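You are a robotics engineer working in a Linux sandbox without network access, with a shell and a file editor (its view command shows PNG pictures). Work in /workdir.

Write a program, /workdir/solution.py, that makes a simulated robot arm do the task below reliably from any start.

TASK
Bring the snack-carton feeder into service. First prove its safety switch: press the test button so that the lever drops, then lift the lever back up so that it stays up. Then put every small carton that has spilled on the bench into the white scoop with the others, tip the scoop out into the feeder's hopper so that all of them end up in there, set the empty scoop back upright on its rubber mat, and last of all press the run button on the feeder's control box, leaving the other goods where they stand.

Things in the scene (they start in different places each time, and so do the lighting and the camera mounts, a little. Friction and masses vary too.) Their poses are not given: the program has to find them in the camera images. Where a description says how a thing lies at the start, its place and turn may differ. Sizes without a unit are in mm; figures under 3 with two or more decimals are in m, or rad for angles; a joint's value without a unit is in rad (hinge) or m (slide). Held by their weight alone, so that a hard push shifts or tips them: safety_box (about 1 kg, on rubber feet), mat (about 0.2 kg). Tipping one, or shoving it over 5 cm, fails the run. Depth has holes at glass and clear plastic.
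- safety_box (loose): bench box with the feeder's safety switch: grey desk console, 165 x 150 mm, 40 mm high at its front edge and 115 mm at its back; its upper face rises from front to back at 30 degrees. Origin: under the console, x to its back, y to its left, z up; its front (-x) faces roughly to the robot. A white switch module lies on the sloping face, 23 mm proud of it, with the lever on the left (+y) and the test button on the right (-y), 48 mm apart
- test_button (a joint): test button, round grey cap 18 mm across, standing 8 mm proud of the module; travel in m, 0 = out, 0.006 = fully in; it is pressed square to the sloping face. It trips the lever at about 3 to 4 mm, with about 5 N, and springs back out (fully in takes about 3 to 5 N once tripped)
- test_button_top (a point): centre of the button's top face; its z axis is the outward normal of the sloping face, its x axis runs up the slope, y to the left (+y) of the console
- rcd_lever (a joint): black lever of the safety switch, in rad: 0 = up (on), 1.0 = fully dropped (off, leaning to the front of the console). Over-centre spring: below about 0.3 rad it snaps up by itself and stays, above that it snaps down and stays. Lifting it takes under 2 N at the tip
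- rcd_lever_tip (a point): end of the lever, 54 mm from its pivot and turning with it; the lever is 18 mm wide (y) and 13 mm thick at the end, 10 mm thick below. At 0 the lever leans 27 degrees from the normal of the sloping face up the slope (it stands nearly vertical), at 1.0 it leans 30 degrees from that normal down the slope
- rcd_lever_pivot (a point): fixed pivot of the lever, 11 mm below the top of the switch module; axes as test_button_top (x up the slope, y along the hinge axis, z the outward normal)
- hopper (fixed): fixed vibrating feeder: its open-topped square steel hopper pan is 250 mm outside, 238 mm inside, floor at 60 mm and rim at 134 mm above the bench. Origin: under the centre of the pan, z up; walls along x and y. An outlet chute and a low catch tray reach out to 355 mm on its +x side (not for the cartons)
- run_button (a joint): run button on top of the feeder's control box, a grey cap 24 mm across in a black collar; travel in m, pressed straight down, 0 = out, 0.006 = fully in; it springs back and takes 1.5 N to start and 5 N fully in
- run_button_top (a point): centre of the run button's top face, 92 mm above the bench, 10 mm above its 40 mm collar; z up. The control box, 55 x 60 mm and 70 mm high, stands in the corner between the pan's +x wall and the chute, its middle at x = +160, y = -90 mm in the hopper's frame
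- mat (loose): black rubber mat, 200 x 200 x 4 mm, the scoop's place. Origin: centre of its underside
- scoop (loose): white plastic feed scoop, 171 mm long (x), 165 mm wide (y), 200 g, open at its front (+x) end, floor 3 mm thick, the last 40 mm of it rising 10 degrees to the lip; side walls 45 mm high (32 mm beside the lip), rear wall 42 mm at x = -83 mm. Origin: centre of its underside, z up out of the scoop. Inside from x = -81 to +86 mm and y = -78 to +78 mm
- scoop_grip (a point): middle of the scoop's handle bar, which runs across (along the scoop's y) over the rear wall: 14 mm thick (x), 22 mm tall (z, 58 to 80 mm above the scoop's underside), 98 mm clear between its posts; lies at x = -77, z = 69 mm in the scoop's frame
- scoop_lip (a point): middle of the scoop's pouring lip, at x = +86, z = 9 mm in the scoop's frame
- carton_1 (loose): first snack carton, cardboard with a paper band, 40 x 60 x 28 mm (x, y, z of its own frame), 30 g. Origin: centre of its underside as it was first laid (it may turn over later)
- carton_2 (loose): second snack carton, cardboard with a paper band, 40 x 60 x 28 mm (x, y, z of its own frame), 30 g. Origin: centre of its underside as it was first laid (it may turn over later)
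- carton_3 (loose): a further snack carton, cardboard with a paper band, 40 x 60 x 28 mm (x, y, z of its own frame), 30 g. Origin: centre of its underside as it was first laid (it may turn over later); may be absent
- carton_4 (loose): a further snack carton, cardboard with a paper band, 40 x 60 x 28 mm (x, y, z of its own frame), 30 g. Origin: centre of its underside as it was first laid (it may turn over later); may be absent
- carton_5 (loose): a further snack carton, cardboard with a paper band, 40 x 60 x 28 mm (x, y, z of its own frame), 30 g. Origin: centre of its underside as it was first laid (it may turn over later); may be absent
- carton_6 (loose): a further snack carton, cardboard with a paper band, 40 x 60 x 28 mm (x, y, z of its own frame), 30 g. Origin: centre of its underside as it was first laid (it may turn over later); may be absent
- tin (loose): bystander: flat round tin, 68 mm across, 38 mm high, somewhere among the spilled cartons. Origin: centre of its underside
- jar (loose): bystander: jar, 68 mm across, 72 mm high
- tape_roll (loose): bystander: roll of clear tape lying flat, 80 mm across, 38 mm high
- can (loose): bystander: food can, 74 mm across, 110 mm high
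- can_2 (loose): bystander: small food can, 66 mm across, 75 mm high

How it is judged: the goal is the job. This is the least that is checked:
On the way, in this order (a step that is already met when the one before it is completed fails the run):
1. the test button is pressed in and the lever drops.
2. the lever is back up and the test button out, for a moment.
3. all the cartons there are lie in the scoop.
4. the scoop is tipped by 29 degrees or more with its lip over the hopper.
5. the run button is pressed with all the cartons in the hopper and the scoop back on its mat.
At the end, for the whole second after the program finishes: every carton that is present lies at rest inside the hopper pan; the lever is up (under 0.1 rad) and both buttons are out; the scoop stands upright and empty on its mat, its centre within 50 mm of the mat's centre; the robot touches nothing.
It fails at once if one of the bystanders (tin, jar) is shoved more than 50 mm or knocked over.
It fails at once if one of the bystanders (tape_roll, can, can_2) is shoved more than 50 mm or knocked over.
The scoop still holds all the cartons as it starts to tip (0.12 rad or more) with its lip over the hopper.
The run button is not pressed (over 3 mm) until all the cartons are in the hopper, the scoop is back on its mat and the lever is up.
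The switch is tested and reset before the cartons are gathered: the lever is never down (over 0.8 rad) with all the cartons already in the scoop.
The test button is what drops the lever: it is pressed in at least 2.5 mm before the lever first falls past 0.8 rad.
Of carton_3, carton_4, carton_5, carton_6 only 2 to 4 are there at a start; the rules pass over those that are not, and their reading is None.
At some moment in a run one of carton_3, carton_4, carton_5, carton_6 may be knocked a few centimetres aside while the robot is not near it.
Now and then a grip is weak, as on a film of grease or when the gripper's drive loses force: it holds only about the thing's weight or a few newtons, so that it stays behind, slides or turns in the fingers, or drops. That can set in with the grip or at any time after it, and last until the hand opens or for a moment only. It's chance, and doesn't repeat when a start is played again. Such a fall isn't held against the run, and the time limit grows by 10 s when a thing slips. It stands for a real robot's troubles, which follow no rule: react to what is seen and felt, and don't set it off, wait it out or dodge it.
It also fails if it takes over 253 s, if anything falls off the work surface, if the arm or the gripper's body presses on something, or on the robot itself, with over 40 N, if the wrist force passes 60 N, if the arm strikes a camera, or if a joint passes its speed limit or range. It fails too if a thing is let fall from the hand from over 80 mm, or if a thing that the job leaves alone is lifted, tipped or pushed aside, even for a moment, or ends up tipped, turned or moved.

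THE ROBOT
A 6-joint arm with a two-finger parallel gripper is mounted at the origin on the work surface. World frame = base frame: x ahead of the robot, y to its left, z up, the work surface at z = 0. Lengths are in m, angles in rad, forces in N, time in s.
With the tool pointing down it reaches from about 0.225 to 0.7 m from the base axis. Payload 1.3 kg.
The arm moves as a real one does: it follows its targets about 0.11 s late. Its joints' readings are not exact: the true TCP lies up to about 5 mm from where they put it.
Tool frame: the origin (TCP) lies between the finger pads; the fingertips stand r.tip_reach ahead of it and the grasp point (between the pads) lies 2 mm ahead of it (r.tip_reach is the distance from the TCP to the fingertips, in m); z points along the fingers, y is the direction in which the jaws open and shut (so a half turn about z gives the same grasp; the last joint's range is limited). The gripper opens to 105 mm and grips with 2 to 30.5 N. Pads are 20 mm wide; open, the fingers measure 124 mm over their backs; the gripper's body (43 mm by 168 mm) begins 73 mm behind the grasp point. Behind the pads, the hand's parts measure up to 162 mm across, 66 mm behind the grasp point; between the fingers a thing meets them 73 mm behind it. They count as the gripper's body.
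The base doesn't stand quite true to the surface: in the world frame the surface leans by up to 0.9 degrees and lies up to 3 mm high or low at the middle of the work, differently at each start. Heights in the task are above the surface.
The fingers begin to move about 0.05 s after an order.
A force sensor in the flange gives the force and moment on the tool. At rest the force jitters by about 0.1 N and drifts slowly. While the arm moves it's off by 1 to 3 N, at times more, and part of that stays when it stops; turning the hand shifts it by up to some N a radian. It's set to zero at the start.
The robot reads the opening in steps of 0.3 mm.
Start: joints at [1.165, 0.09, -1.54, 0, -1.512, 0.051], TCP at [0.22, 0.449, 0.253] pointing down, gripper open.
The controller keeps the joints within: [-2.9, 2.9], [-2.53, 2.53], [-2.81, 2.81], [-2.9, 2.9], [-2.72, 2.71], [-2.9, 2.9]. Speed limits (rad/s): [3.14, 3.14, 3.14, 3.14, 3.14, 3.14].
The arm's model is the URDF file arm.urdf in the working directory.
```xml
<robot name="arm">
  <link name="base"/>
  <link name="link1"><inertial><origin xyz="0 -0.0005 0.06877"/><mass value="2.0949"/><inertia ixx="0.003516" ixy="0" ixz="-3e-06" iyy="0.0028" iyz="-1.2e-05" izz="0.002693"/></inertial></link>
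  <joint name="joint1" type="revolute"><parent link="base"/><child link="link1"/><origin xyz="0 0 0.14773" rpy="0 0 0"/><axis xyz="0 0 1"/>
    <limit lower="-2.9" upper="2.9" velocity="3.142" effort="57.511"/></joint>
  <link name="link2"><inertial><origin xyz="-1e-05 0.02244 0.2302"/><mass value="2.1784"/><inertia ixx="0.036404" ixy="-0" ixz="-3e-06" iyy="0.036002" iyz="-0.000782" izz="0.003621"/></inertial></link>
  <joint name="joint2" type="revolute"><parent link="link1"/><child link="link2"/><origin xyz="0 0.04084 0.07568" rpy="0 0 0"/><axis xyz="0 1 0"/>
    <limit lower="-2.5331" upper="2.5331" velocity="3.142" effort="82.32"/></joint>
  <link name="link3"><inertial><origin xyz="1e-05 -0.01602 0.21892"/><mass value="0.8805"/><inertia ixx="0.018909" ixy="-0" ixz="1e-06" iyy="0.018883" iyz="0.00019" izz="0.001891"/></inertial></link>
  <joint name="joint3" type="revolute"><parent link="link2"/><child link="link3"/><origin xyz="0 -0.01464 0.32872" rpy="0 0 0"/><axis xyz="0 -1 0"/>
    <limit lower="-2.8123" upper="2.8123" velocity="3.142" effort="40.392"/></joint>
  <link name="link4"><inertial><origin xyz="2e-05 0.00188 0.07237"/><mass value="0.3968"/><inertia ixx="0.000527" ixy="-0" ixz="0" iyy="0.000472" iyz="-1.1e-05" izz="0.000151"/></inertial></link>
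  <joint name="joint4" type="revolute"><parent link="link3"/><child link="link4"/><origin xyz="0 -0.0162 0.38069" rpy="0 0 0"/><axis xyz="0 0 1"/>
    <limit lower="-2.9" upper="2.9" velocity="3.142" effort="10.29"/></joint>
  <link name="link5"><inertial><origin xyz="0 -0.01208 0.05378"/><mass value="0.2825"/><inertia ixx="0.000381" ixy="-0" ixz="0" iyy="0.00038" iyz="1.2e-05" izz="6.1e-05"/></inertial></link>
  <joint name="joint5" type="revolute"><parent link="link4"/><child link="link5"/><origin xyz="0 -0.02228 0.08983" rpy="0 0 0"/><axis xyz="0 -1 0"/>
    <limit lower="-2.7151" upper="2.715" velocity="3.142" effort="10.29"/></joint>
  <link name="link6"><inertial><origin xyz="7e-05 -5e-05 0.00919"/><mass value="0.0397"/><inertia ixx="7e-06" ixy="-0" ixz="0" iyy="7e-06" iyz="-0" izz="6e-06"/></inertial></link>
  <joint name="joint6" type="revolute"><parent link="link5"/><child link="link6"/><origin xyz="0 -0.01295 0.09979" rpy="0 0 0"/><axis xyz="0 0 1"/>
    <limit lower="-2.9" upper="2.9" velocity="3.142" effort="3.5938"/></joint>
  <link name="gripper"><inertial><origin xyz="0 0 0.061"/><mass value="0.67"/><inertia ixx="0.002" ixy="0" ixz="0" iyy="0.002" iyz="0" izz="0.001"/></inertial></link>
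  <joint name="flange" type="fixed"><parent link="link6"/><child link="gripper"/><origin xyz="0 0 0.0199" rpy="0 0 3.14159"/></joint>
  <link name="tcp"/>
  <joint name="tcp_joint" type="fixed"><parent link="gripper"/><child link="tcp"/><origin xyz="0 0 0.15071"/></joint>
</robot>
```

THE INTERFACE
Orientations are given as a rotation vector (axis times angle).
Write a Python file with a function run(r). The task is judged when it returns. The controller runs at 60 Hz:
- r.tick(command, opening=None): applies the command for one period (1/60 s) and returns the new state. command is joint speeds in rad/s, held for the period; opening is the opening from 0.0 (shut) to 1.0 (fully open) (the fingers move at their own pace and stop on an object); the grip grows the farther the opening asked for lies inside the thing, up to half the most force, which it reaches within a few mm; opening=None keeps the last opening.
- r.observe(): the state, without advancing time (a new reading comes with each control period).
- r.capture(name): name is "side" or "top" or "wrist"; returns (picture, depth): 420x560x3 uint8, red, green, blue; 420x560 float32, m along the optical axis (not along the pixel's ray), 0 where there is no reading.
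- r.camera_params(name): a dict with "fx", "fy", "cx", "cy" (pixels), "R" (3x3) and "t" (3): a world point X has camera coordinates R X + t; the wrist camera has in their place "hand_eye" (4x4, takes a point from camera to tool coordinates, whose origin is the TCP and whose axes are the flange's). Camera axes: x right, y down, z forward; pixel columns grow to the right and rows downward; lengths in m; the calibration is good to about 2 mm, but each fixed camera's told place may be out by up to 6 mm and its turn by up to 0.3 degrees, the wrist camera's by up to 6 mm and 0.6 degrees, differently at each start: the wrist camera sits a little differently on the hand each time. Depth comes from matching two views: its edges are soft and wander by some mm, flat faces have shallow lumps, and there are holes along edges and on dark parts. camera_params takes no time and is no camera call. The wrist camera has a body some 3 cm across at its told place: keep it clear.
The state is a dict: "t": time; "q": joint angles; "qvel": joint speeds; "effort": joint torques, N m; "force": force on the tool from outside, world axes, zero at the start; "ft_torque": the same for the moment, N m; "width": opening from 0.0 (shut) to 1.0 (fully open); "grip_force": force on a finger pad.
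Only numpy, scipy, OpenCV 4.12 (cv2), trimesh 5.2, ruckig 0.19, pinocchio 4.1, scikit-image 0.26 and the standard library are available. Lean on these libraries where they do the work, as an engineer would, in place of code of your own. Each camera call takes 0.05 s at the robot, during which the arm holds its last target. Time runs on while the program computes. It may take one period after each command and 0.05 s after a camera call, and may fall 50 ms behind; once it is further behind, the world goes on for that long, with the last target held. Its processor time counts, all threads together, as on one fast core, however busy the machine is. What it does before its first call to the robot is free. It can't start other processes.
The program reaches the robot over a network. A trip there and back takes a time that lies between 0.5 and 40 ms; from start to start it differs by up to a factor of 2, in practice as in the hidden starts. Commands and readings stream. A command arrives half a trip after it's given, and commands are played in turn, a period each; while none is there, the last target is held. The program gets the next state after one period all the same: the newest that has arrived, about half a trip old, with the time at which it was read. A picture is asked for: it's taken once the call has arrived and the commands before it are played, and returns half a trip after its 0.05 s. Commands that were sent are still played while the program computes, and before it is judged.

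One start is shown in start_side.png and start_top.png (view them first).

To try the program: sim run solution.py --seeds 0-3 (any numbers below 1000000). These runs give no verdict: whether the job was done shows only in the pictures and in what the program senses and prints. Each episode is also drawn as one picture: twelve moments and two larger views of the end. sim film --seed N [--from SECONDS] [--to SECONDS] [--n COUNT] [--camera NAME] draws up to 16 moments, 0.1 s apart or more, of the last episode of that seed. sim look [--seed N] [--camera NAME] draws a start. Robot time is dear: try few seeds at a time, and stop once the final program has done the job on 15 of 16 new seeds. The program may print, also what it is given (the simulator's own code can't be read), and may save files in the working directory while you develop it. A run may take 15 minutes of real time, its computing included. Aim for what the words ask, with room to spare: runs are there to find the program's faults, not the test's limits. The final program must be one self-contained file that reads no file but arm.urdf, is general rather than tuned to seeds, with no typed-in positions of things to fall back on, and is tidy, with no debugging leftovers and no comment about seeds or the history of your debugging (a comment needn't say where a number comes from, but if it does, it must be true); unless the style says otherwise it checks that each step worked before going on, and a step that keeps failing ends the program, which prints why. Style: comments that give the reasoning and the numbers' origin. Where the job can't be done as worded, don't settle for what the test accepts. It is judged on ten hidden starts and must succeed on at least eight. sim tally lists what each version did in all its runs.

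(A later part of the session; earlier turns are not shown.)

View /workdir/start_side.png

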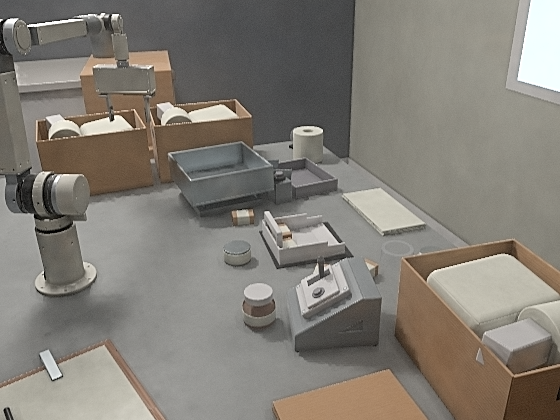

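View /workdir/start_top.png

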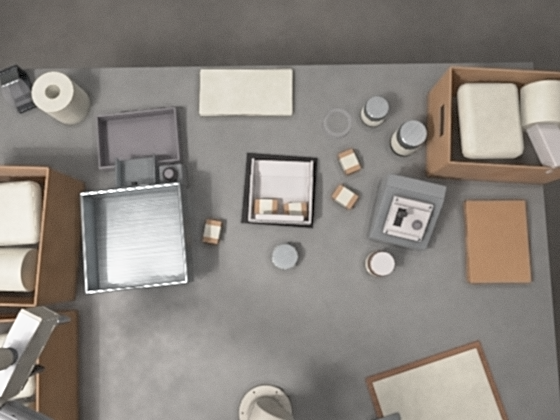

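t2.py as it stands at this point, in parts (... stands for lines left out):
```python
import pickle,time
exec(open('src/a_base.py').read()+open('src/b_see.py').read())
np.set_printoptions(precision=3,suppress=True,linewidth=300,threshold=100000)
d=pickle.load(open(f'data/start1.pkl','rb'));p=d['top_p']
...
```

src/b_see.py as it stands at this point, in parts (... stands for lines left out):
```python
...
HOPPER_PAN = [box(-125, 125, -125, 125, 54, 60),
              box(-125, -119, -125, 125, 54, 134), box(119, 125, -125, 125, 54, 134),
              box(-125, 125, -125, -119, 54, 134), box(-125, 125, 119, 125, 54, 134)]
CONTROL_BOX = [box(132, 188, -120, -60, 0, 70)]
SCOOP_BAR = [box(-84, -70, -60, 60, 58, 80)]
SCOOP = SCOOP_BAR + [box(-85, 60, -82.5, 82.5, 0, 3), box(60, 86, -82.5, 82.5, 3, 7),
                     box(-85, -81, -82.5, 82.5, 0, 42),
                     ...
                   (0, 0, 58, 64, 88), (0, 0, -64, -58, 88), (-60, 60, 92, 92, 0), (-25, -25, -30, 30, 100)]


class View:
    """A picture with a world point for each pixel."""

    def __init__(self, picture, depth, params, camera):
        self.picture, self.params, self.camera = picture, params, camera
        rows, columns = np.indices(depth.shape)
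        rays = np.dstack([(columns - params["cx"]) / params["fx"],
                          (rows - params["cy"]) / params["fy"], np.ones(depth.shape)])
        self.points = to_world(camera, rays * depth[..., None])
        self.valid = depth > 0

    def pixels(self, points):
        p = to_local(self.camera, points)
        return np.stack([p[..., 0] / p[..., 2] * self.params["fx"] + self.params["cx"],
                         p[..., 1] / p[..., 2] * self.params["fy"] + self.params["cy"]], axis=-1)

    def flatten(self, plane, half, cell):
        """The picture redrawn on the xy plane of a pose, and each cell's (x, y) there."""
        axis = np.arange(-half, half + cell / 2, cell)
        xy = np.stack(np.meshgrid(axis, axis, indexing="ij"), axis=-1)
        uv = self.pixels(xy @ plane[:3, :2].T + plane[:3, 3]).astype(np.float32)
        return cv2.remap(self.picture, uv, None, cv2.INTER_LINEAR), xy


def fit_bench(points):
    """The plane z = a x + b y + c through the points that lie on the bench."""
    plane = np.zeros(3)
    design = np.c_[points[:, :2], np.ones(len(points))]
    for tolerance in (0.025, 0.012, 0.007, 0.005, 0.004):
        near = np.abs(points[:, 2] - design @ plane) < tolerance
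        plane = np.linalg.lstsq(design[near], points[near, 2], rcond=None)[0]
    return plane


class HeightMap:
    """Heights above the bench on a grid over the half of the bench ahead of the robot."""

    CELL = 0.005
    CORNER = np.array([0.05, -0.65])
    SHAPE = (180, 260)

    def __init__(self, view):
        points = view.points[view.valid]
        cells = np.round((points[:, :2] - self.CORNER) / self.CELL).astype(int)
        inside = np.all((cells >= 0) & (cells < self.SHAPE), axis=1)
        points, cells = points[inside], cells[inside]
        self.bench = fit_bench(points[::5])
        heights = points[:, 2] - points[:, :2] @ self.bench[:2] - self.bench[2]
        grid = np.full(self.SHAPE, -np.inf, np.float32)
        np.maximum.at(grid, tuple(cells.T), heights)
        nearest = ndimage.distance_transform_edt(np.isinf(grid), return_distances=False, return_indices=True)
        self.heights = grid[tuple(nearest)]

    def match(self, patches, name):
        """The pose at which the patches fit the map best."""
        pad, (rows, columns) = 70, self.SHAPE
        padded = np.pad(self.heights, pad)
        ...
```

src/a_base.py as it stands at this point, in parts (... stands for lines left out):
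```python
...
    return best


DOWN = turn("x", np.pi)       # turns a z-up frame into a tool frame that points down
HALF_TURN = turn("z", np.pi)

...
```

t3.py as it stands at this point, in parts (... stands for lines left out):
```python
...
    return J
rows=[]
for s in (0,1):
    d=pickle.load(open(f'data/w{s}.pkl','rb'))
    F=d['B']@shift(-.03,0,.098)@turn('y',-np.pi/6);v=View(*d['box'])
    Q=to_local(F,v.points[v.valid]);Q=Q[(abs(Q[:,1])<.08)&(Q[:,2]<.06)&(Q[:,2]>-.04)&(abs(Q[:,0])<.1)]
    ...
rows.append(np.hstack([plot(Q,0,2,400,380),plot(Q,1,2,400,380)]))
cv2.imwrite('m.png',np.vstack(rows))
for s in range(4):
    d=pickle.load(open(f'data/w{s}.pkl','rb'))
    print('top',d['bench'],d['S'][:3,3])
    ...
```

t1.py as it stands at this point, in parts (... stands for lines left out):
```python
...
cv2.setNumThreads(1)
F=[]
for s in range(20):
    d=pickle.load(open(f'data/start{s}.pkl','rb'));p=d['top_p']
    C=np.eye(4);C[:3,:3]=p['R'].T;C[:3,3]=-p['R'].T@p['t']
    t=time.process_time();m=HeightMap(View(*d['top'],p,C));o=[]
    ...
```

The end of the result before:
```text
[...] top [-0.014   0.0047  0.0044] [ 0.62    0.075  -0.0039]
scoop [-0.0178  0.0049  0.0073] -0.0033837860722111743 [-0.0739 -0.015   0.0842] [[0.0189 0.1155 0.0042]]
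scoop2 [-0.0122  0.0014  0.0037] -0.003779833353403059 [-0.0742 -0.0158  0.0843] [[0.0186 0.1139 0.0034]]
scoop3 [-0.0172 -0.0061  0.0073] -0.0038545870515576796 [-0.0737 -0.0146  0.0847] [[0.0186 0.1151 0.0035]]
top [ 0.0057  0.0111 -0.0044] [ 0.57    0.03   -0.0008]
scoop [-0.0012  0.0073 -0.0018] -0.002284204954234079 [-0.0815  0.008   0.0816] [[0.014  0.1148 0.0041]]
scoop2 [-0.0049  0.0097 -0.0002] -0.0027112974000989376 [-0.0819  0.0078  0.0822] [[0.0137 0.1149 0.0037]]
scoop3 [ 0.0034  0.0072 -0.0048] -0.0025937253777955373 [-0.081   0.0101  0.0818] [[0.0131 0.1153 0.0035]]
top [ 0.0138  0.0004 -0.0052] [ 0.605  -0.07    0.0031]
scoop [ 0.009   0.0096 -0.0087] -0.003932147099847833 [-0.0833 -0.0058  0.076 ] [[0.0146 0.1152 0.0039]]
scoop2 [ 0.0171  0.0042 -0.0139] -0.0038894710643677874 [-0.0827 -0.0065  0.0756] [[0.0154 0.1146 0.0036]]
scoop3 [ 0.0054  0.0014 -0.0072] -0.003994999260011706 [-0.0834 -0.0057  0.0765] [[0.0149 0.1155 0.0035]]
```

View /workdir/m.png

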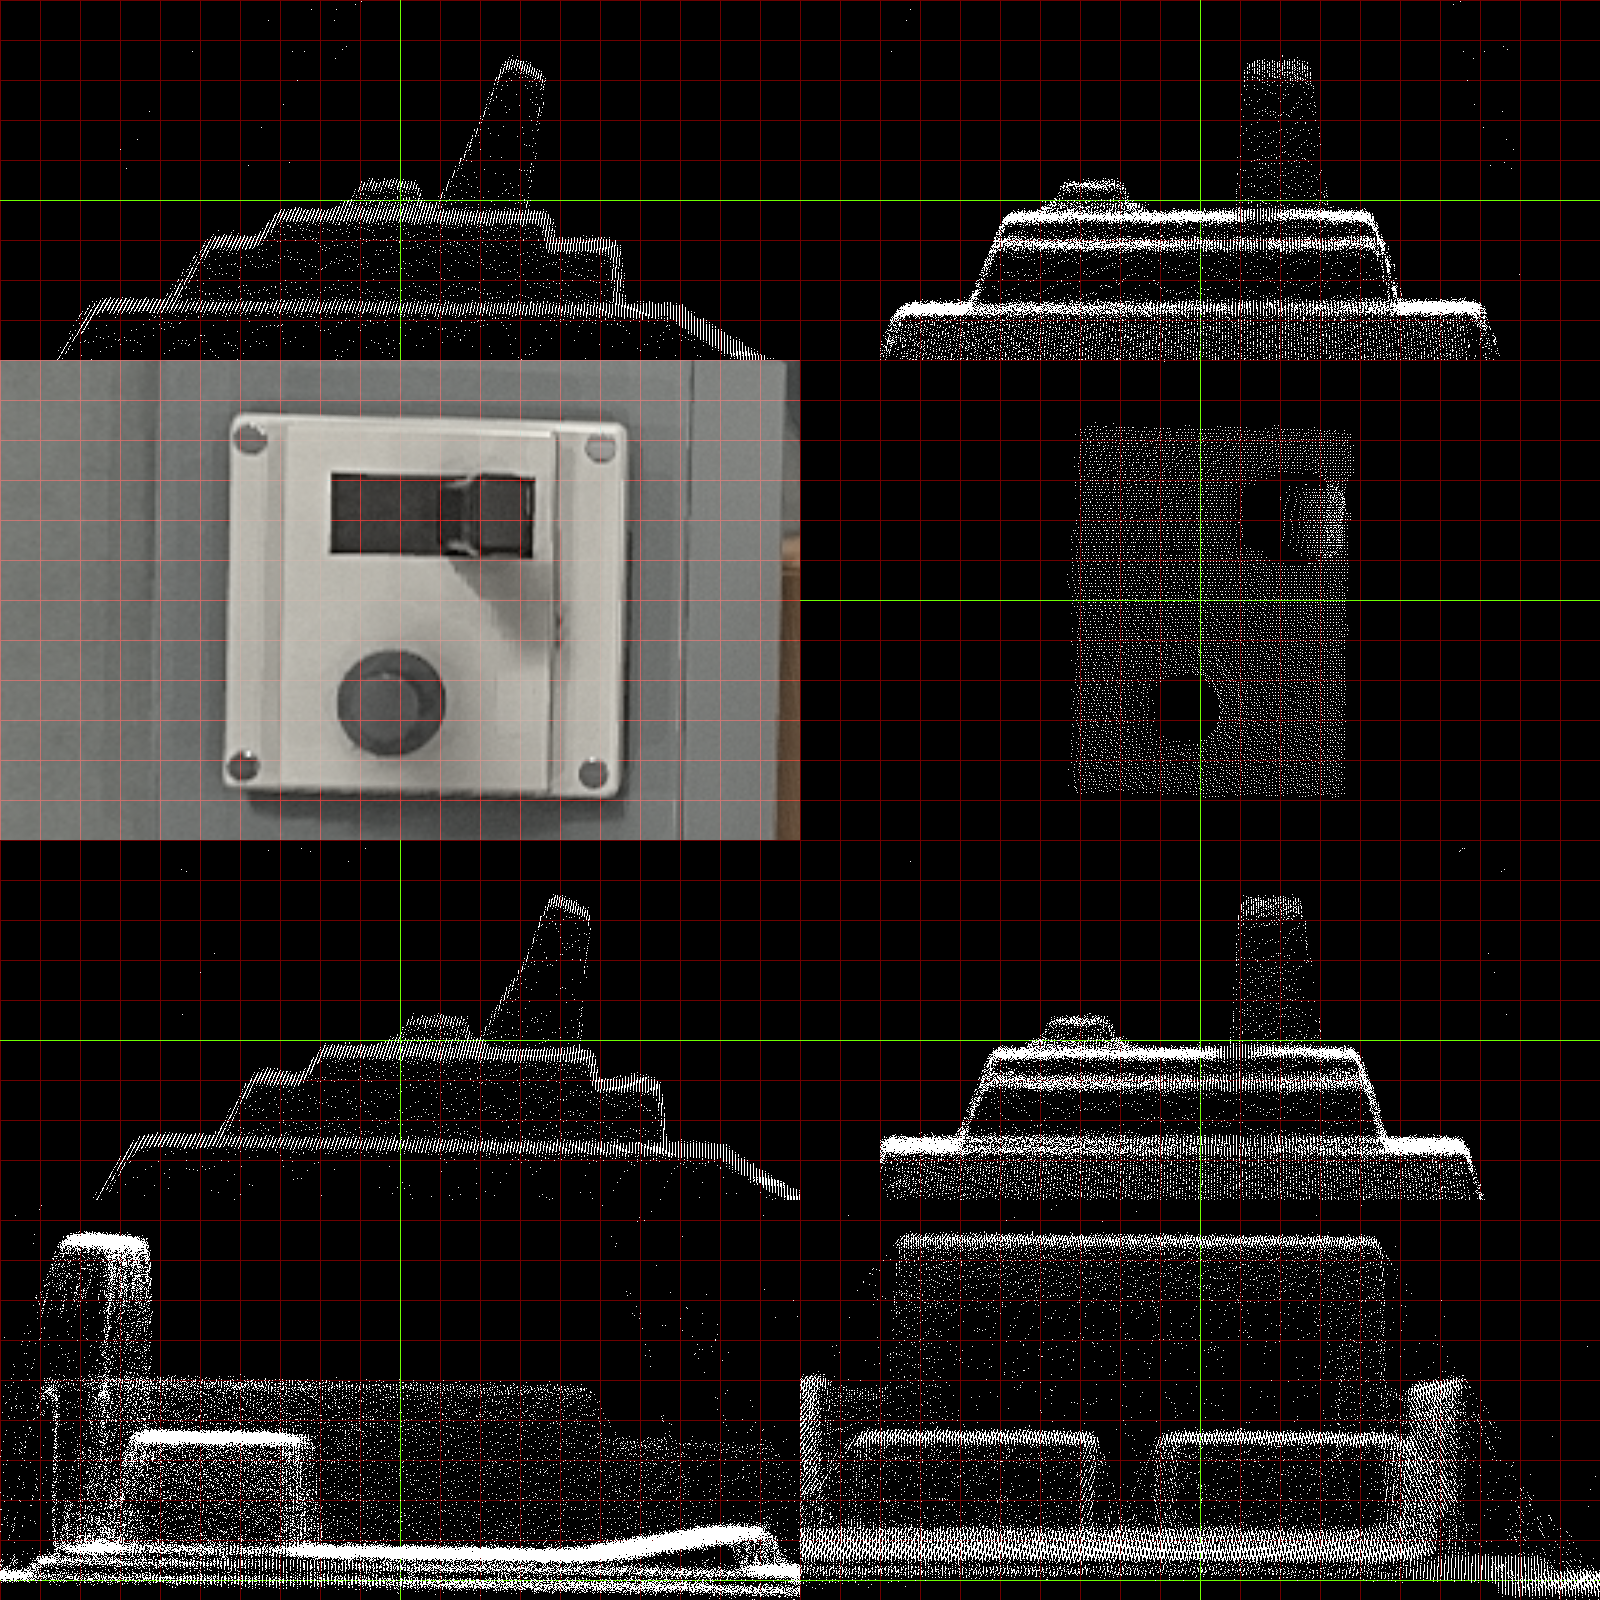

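```bash
cd /workdir; python - <<'E'
s=open('src/b_see.py').read()
a=s.index('class View');b=s.index('def fit_bench')
s=s[:a]+'''class View:
    """A picture with a point in space for each pixel."""

    def __init__(self, picture, depth, params, camera):
        self.params, self.camera = params, camera
        rows, columns = np.indices(depth.shape)
        rays = np.dstack([(columns - params["cx"]) / params["fx"],
                          (rows - params["cy"]) / params["fy"], np.ones(depth.shape)])
        depth = cv2.medianBlur(depth, 3)      # also fills the one-pixel holes
        self.points = to_world(camera, rays * depth[..., None])
        self.holes = depth == 0
        self.valid = ~self.holes
        # Cardboard is the only strongly coloured stuff about. A ratio of the
        # channels holds in light and in shade.
        red, green, blue = np.moveaxis(cv2.blur(picture, (2, 2)).astype(np.float32), 2, 0)
        self.brown = (red - blue > 0.1 * (red + green + blue) + 3) & (red > 1.1 * green)

    def pixels(self, points):
        """Column and row of each point."""
        p = to_local(self.camera, points)
        return np.stack([p[..., 0] / p[..., 2] * self.params["fx"] + self.params["cx"],
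                         p[..., 1] / p[..., 2] * self.params["fy"] + self.params["cy"]], axis=-1)

    def facing(self, direction, least):
        """Mask of the surfaces whose normal has at least that cosine with a direction."""
        smooth = cv2.blur(self.points, (3, 3))
        normal = np.cross(np.gradient(smooth, axis=0), np.gradient(smooth, axis=1))
        return self.valid & (normal @ direction > least * np.linalg.norm(normal, axis=2))

    def clear_things(self, centre, half, thickness):
        """Points for see-through things, which show only as holes in the depth.

        The tape roll is 38 mm high, so where it stands both its foot and its top
        fall on holes. Holes under `thickness` pixels wide are mere edge noise.
        """
        holes = cv2.morphologyEx(self.holes.astype(np.uint8), cv2.MORPH_OPEN, np.ones((thickness,) * 2))
        x, y = np.mgrid[-half:half:0.003, -half:half:0.003]
        ground = np.dstack([x, y, np.zeros_like(x)]) + centre
        hits = [cv2.remap(holes, self.pixels(ground + [0, 0, z]).astype(np.float32), None, cv2.INTER_NEAREST)
                for z in (0.007, 0.031)]
        return ground[np.all(hits, axis=0)] + [0, 0, 0.038]


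def within(points, region):
    centre, half = region
    return np.all(np.abs(points - centre) <= half, axis=-1)


def thin_out(points, cell):
    """One point per cubic cell."""
    keys = np.floor(points / cell).astype(np.int64) @ [1 << 40, 1 << 20, 1]
    return points[np.unique(keys, return_index=True)[1]]


'''+s[b:]
s=s.replace('''CONTROL_BOX = [box(132, 188, -120, -60, 0, 70)]
''','')
s+='''def fit_flat(points, boxes, guess):
    """Slide and turn a pose in its own xy plane until the points lie on the boxes.

    Returns the pose and the share of the points that are then within 3 mm.
    """
    local = to_local(guess, points)

    def misfit(p):
        return box_distance(to_local(flat_pose(p[0], p[1], 0, p[2]), local), boxes)

    p = np.zeros(3)
    for scale in (0.010, 0.002):      # pull in from afar, then ignore the outliers
        p = least_squares(misfit, p, loss="cauchy", f_scale=scale, x_scale=[0.01, 0.01, 0.1], max_nfev=20).x
    return guess @ flat_pose(p[0], p[1], 0, p[2]), np.mean(np.abs(misfit(p)) < 0.003)


def level_face(view, guess, region, size, name):
    """Pose of a flat face of known size that lies parallel to the xy plane of `guess`."""
    points = to_local(guess, view.points[view.facing(guess[:3, 2], 0.85)])
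    points = points[within(points, region)]
    if len(points) < 40:
        raise StepFailed(f"the wrist camera does not see the {name}")
    # The face is the 4 mm slice that holds the most points.
    heights = np.sort(points[:, 2])
    low = heights[np.argmax(np.searchsorted(heights, heights + 0.004) - np.arange(len(heights)))]
    points = points[np.abs(points[:, 2] - low - 0.002) < 0.003]
    yaws = np.radians(np.arange(-15, 15.1, 0.5))
    spans = np.array([np.percentile(to_local(turn("z", yaw), points)[:, :2], [1, 99], axis=0) for yaw in yaws])
    best = np.argmin(np.prod(spans[:, 1] - spans[:, 0], axis=1))
    # Soft edges take about 2 mm off each side.
    if np.abs(spans[best, 1] - spans[best, 0] + 0.004 - size).max() > 0.009:
        raise StepFailed(f"what the wrist camera sees has not the size of the {name}")
    return guess @ turn("z", yaws[best]) @ shift(*spans[best].mean(axis=0), np.median(points[:, 2]))


def locate_hopper(view, guess):
    points = to_local(guess, view.points[view.valid])
    floor = points[within(points, box(-90, 90, -90, 90, 40, 80))]
    walls = points[within(points, box(-145, 145, -145, 145, 110, 128))]
    if min(len(floor), len(walls)) > 500:
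        pose, share = fit_flat(to_world(guess, thin_out(walls, 0.004)), HOPPER_PAN,
                               guess @ shift(z=np.median(floor[:, 2]) - HOPPER_FLOOR))
        if share > 0.5:
            return pose
    raise StepFailed("the wrist camera does not see the hopper's pan")


def locate_scoop(view, guess):
    """Pose of the upright scoop: its bar gives the place, its long walls the turn."""
    bar = level_face(view, guess @ shift(-0.077, 0, 0.080), box(-35, 35, -85, 85, -12, 16),
                     (0.014, 0.120), "scoop's handle")
    pose = bar @ shift(0.077, 0, -0.080)
    points = to_local(pose, view.points[view.valid])
    rims = within(np.abs(points), box(0, 60, 70, 92, 40, 48)) | within(points, box(-90, -64, -65, 65, 77, 84))
    return fit_flat(to_world(pose, points[rims]), SCOOP, pose)[0]


def locate_switch(view, guess):
    """Frame on top of the switch module: x up the slope, z out of it."""
    # The module's raised middle was measured as 68 x 92 mm.
    return level_face(view, guess, box(-65, 65, -70, 70, -15, 15), (0.068, 0.092), "switch module")


def lever_tip(view, module):
    """The lever's end in the module's frame; it is 36 mm up in either position."""
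    points = to_local(module, view.points[view.valid])
    points = points[within(points, box(-40, 45, 8, 40, 30, 48))]
    if len(points) < 20:
        raise StepFailed("the wrist camera does not see the lever")
    return np.median(points, axis=0)


class Carton:
    """A carton as seen: `top` is the middle of its upper face, x along the shorter side."""

    FACES = [(0.040, 0.060, 0.028), (0.028, 0.060, 0.040), (0.028, 0.040, 0.060)]

    def __init__(self, top, size):
        self.top = top
        self.width, self.length, self.height = size

    @property
    def centre(self):
        return to_world(self.top, [0, 0, -self.height / 2])

    def corners(self, margin=0.0):
        x, y = self.width / 2 + margin, self.length / 2 + margin
        return to_world(self.top, list(itertools.product((-x, x), (-y, y), (0, -self.height))))


def match_face(brown, pale, cell, width, length):
    """Best (share covered, cell, yaw) of a carton's face in top-down colour masks.

    The pale band, measured as about 32 mm wide, goes round the middle of the
    60 mm side. Matching it tells apart cartons that touch. A slight penalty for
    a filled surround makes the match take the outer one of a row first.
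    """
    reach = int(0.042 / cell)
    gx, gy = np.mgrid[-reach:reach + 1, -reach:reach + 1] * cell
    best = (-np.inf,)
    for yaw in np.radians(np.arange(0, 180, 3)):
        x = np.abs(gx * np.cos(yaw) + gy * np.sin(yaw))
        y = np.abs(gy * np.cos(yaw) - gx * np.sin(yaw))
        beyond = np.maximum(x - width / 2, y - length / 2) + 0.002      # soft edges lose 2 mm
        face = np.clip(0.5 - beyond / cell, 0, 1)
        band = (y < 0.016) & (length > 0.05)
        surround = 0.15 * (1 - face) * (beyond < 0.005)
        score = sum(cv2.filter2D(mask, -1, (face * np.where(right, 1, 0.3) - surround) / face.sum(),
                                 borderType=cv2.BORDER_CONSTANT)
                    for mask, right in ((brown, ~band), (pale, band)))
        best = max(best, (score.max(), np.unravel_index(score.argmax(), score.shape), yaw))
    return best


def find_cartons(view, centre, radius):
    """The cartons that a wrist view shows near a place."""
    cell = 0.002
    near = np.linalg.norm(view.points[..., :2] - centre[:2], axis=2) < radius + 0.04
    labels, _ = ndimage.label(view.facing(UP, 0.72) & near)
    cartons = []
    for label in np.flatnonzero(np.bincount(labels[view.brown & (labels > 0)]) > 100):
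        points, is_brown = view.points[labels == label], view.brown[labels == label]
        corner = points[:, :2].min(axis=0)
        cells = np.round((points[:, :2] - corner) / cell).astype(int)
        left = np.ones(len(points), bool)
        if is_brown.mean() > 0.85 and np.ptp(points[:, :2], axis=0).max() > 0.07:
            continue      # a large brown sheet without a band is no carton
        for size in Carton.FACES:
            while (left & is_brown).sum() > 100:
                masks = np.zeros((2, *(cells.max(axis=0) + 1)), np.float32)
                masks[0][tuple(cells[left].T)] = is_brown[left]
                masks[1][tuple(cells[left].T)] = ~is_brown[left]
                score, at, yaw = match_face(*masks, cell, *size[:2])
                if score < 0.72:      # a 28 mm side fills two thirds of a 40 mm face
                    break
                top = flat_pose(*(corner + np.array(at) * cell), 0, yaw)
                local = to_local(top, points)
                on_face = left & np.all(np.abs(local[:, :2]) < np.array(size[:2]) / 2, axis=1)
                left &= ~on_face
                a, b, z = np.linalg.lstsq(np.c_[local[on_face, :2], np.ones(on_face.sum())],
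                                          local[on_face, 2], rcond=None)[0]
                top = top @ shift(z=z)
                if np.hypot(a, b) > 0.12:      # it leans on something
                    top = top @ turn("y", -np.arctan(a)) @ turn("x", np.arctan(b))
                cartons.append(Carton(top, size))
                cartons[-1].score = score
    return [c for c in cartons if np.linalg.norm(c.centre[:2] - centre[:2]) < radius]


def cardboard_spots(view, bench):
    """Places where the top camera sees a patch of cardboard that could be a carton's end."""
    labels, _ = ndimage.label(view.brown, np.ones((3, 3)))
    spots = []
    for label, window in enumerate(ndimage.find_objects(labels), 1):
        points = view.points[window][(labels[window] == label) & view.valid[window]]
        # One end covers about 80 pixels. The crates and the boards are far larger.
        if 15 < len(points) < 600 and np.ptp(points[:, :2], axis=0).max() < 0.14:
            spot = np.median(points, axis=0)
            height = np.percentile(points[:, 2], 80) - bench @ [spot[0], spot[1], 1]
            if 0.012 < height < 0.165 and 0.18 < np.hypot(*spot[:2]) < 0.8:
                spots.append(spot)
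    return spots


'''
open('src/b_see.py','w').write(s)
s=open('src/a_base.py').read()
s=s.replace('DOWN = turn(','UP = np.array([0.0, 0.0, 1.0])\nDOWN = turn(')
open('src/a_base.py','w').write(s)
E
cat > t4.py <<'E'
import pickle,time
exec(open('src/a_base.py').read()+open('src/b_see.py').read())
np.set_printoptions(precision=4,suppress=True,linewidth=200)
def f(T): return f'{T[:3,3]} {np.degrees(yaw_of(T)):.1f}'
o=[]
for s in range(4):
    d=pickle.load(open(f'data/w{s}.pkl','rb'))
    H=locate_hopper(View(*d['hopper']),d['H']);print('H',f(H),f(d['H']))
    for n in ('hopper','run'):print(' run',to_local(H,level_face(View(*d[n]),H@shift(.16,-.09,.092),box(-22,22,-22,22,-5,6),(.024,.024),'')[:3,3]))
    for n in ('scoop','scoop2','scoop3'): print(' S',f(locate_scoop(View(*d[n]),d['S'])))
    v=View(*d['box']);F=d['B']@shift(-.03,0,.098)@turn('y',-np.pi/6);M=locate_switch(v,F);print(' M',f(np.linalg.inv(F)@M),lever_tip(v,M),to_local(M,level_face(v,M@shift(-.005,-.024,.008),box(-18,18,-18,18,-3,4),(.018,.018),'')[:3,3]))
    row=[]
    for n,c in (('scoop',d['S'][:3,3]),('scoop2',d['S'][:3,3]),('carton',np.array([.55,-.2,0]))):
        t=time.process_time();v=View(*d[n]);C=find_cartons(v,c,.25);print(' ',n,[(c.width,c.length,round(float(c.score),2)) for c in C],round(time.process_time()-t,2))
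        im=d[n][0][...,::-1].copy()
        for k in C: cv2.polylines(im,[v.pixels(k.corners()[[0,2,6,4]]).round().astype(int)],True,(0,255,0))
        for p in v.pixels(v.clear_things(c,.3,5)).astype(int): cv2.circle(im,p,1,(0,0,255))
        row.append(im)
    o.append(np.hstack(row))
cv2.imwrite('m.png',np.vstack(o));I=[];F=[]
for s in range(20):
    d=pickle.load(open(f'data/start{s}.pkl','rb'));p=d['top_p']
    C=np.eye(4);C[:3,:3]=p['R'].T;C[:3,3]=-p['R'].T@p['t'];v=View(*d['top'],p,C);m=HeightMap(v);im=d['top'][0][...,::-1].copy()
    for q in v.pixels(v.clear_things([.5,0,0],.5,2)).astype(int): cv2.circle(im,q,0,(0,0,255))
    for q in cardboard_spots(v,m.bench): cv2.circle(im,v.pixels(q).astype(int),4,(0,255,0),-1)
    I.append(im[60:,50:500]);F.append(finger_offset(View(*d['wrist'],d['wrist_p'],d['wrist_p']['hand_eye']))*1000)
print(np.mean(F,0))
cv2.imwrite('m2.png',np.vstack([np.hstack(I[i:i+4]) for i in range(0,20,4)]))
E
python t4.py
```

View /workdir/m.png

View /workdir/m2.png

```text
H [0.4039 0.3533 0.0053] 4.4 [0.41  0.355 0.009] 3.0
 run [ 0.1584 -0.0887  0.0899]
 run [ 0.1597 -0.0905  0.0902]
 S [0.6053 0.0381 0.0062] -10.6
 S [0.6069 0.0388 0.0052] -10.4
 S [0.6055 0.0366 0.0063] -10.6
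 M [ 0.0029 -0.0028 -0.004 ] -1.0 [0.0275 0.0233 0.0368] [-0.0053 -0.0242  0.0078]
  scoop [(0.04, 0.06, 0.92), (0.04, 0.06, 0.94)] 0.46
  scoop2 [(0.04, 0.06, 0.95), (0.04, 0.06, 0.93)] 1.53
  carton [(0.04, 0.06, 0.91), (0.04, 0.06, 0.95), (0.04, 0.06, 0.93)] 0.72
H [ 0.4412  0.3493 -0.0018] -3.5 [0.435  0.36   0.0001] -3.0
 run [ 0.1592 -0.09    0.0893]
 run [ 0.1591 -0.0907  0.0898]
 S [0.6218 0.0511 0.0012] -3.4
 S [0.6223 0.0538 0.0009] -1.9
 S [0.6227 0.0543 0.0012] -2.2
 M [ 0.0142 -0.0062 -0.0032] 0.0 [0.0277 0.0241 0.0363] [-0.0049 -0.0239  0.008 ]
  scoop [(0.04, 0.06, 0.93), (0.04, 0.06, 0.92), (0.04, 0.06, 0.92)] 0.59
  scoop2 [(0.04, 0.06, 0.91), (0.04, 0.06, 0.93), (0.04, 0.06, 0.93)] 0.61
  carton [(0.04, 0.06, 0.95), (0.04, 0.06, 0.84), (0.04, 0.06, 0.94)] 0.2
H [0.4402 0.3418 0.0003] -8.0 [0.445 0.35  0.002] -6.0
 run [ 0.1599 -0.0895  0.0916]
 run [ 0.1603 -0.0889  0.0909]
 S [0.5655 0.0413 0.0015] -7.2
 S [0.5655 0.044  0.0018] -7.0
 S [0.5663 0.0411 0.0014] -7.6
 M [ 0.007  -0.0019 -0.0022] 0.5 [0.0277 0.0236 0.0369] [-0.0051 -0.0243  0.0077]
  scoop [(0.04, 0.06, 0.94), (0.04, 0.06, 0.93), (0.04, 0.06, 0.89)] 0.46
  scoop2 [(0.04, 0.06, 0.95), (0.04, 0.06, 0.93)] 0.11
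  carton [(0.04, 0.06, 0.96), (0.04, 0.06, 0.93)] 0.26
H [ 0.37    0.2617 -0.0055] 5.3 [ 0.37  0.26 -0.  ] 6.0
 run [ 0.1598 -0.0898  0.0929]
 run [ 0.1605 -0.0903  0.0938]
 S [ 0.5929 -0.0765 -0.0004] -24.3
 S [ 0.5946 -0.0757 -0.001 ] -24.3
 S [ 0.5927 -0.0786 -0.0002] -24.4
 M [ 0.001   0.0067 -0.0083] 0.0 [0.0279 0.0226 0.0374] [-0.0052 -0.0244  0.0075]
  scoop [(0.04, 0.06, 0.88), (0.04, 0.06, 0.94), (0.04, 0.06, 0.93), (0.04, 0.06, 0.93)] 1.08
  scoop2 [(0.04, 0.06, 0.93), (0.04, 0.06, 0.93), (0.04, 0.06, 0.94)] 0.25
  carton [(0.04, 0.06, 0.91), (0.04, 0.06, 0.92), (0.04, 0.06, 0.94), (0.04, 0.06, 0.93), (0.04, 0.06, 0.92)] 0.52
[ 0.1891 -0.1838  0.2808]
```

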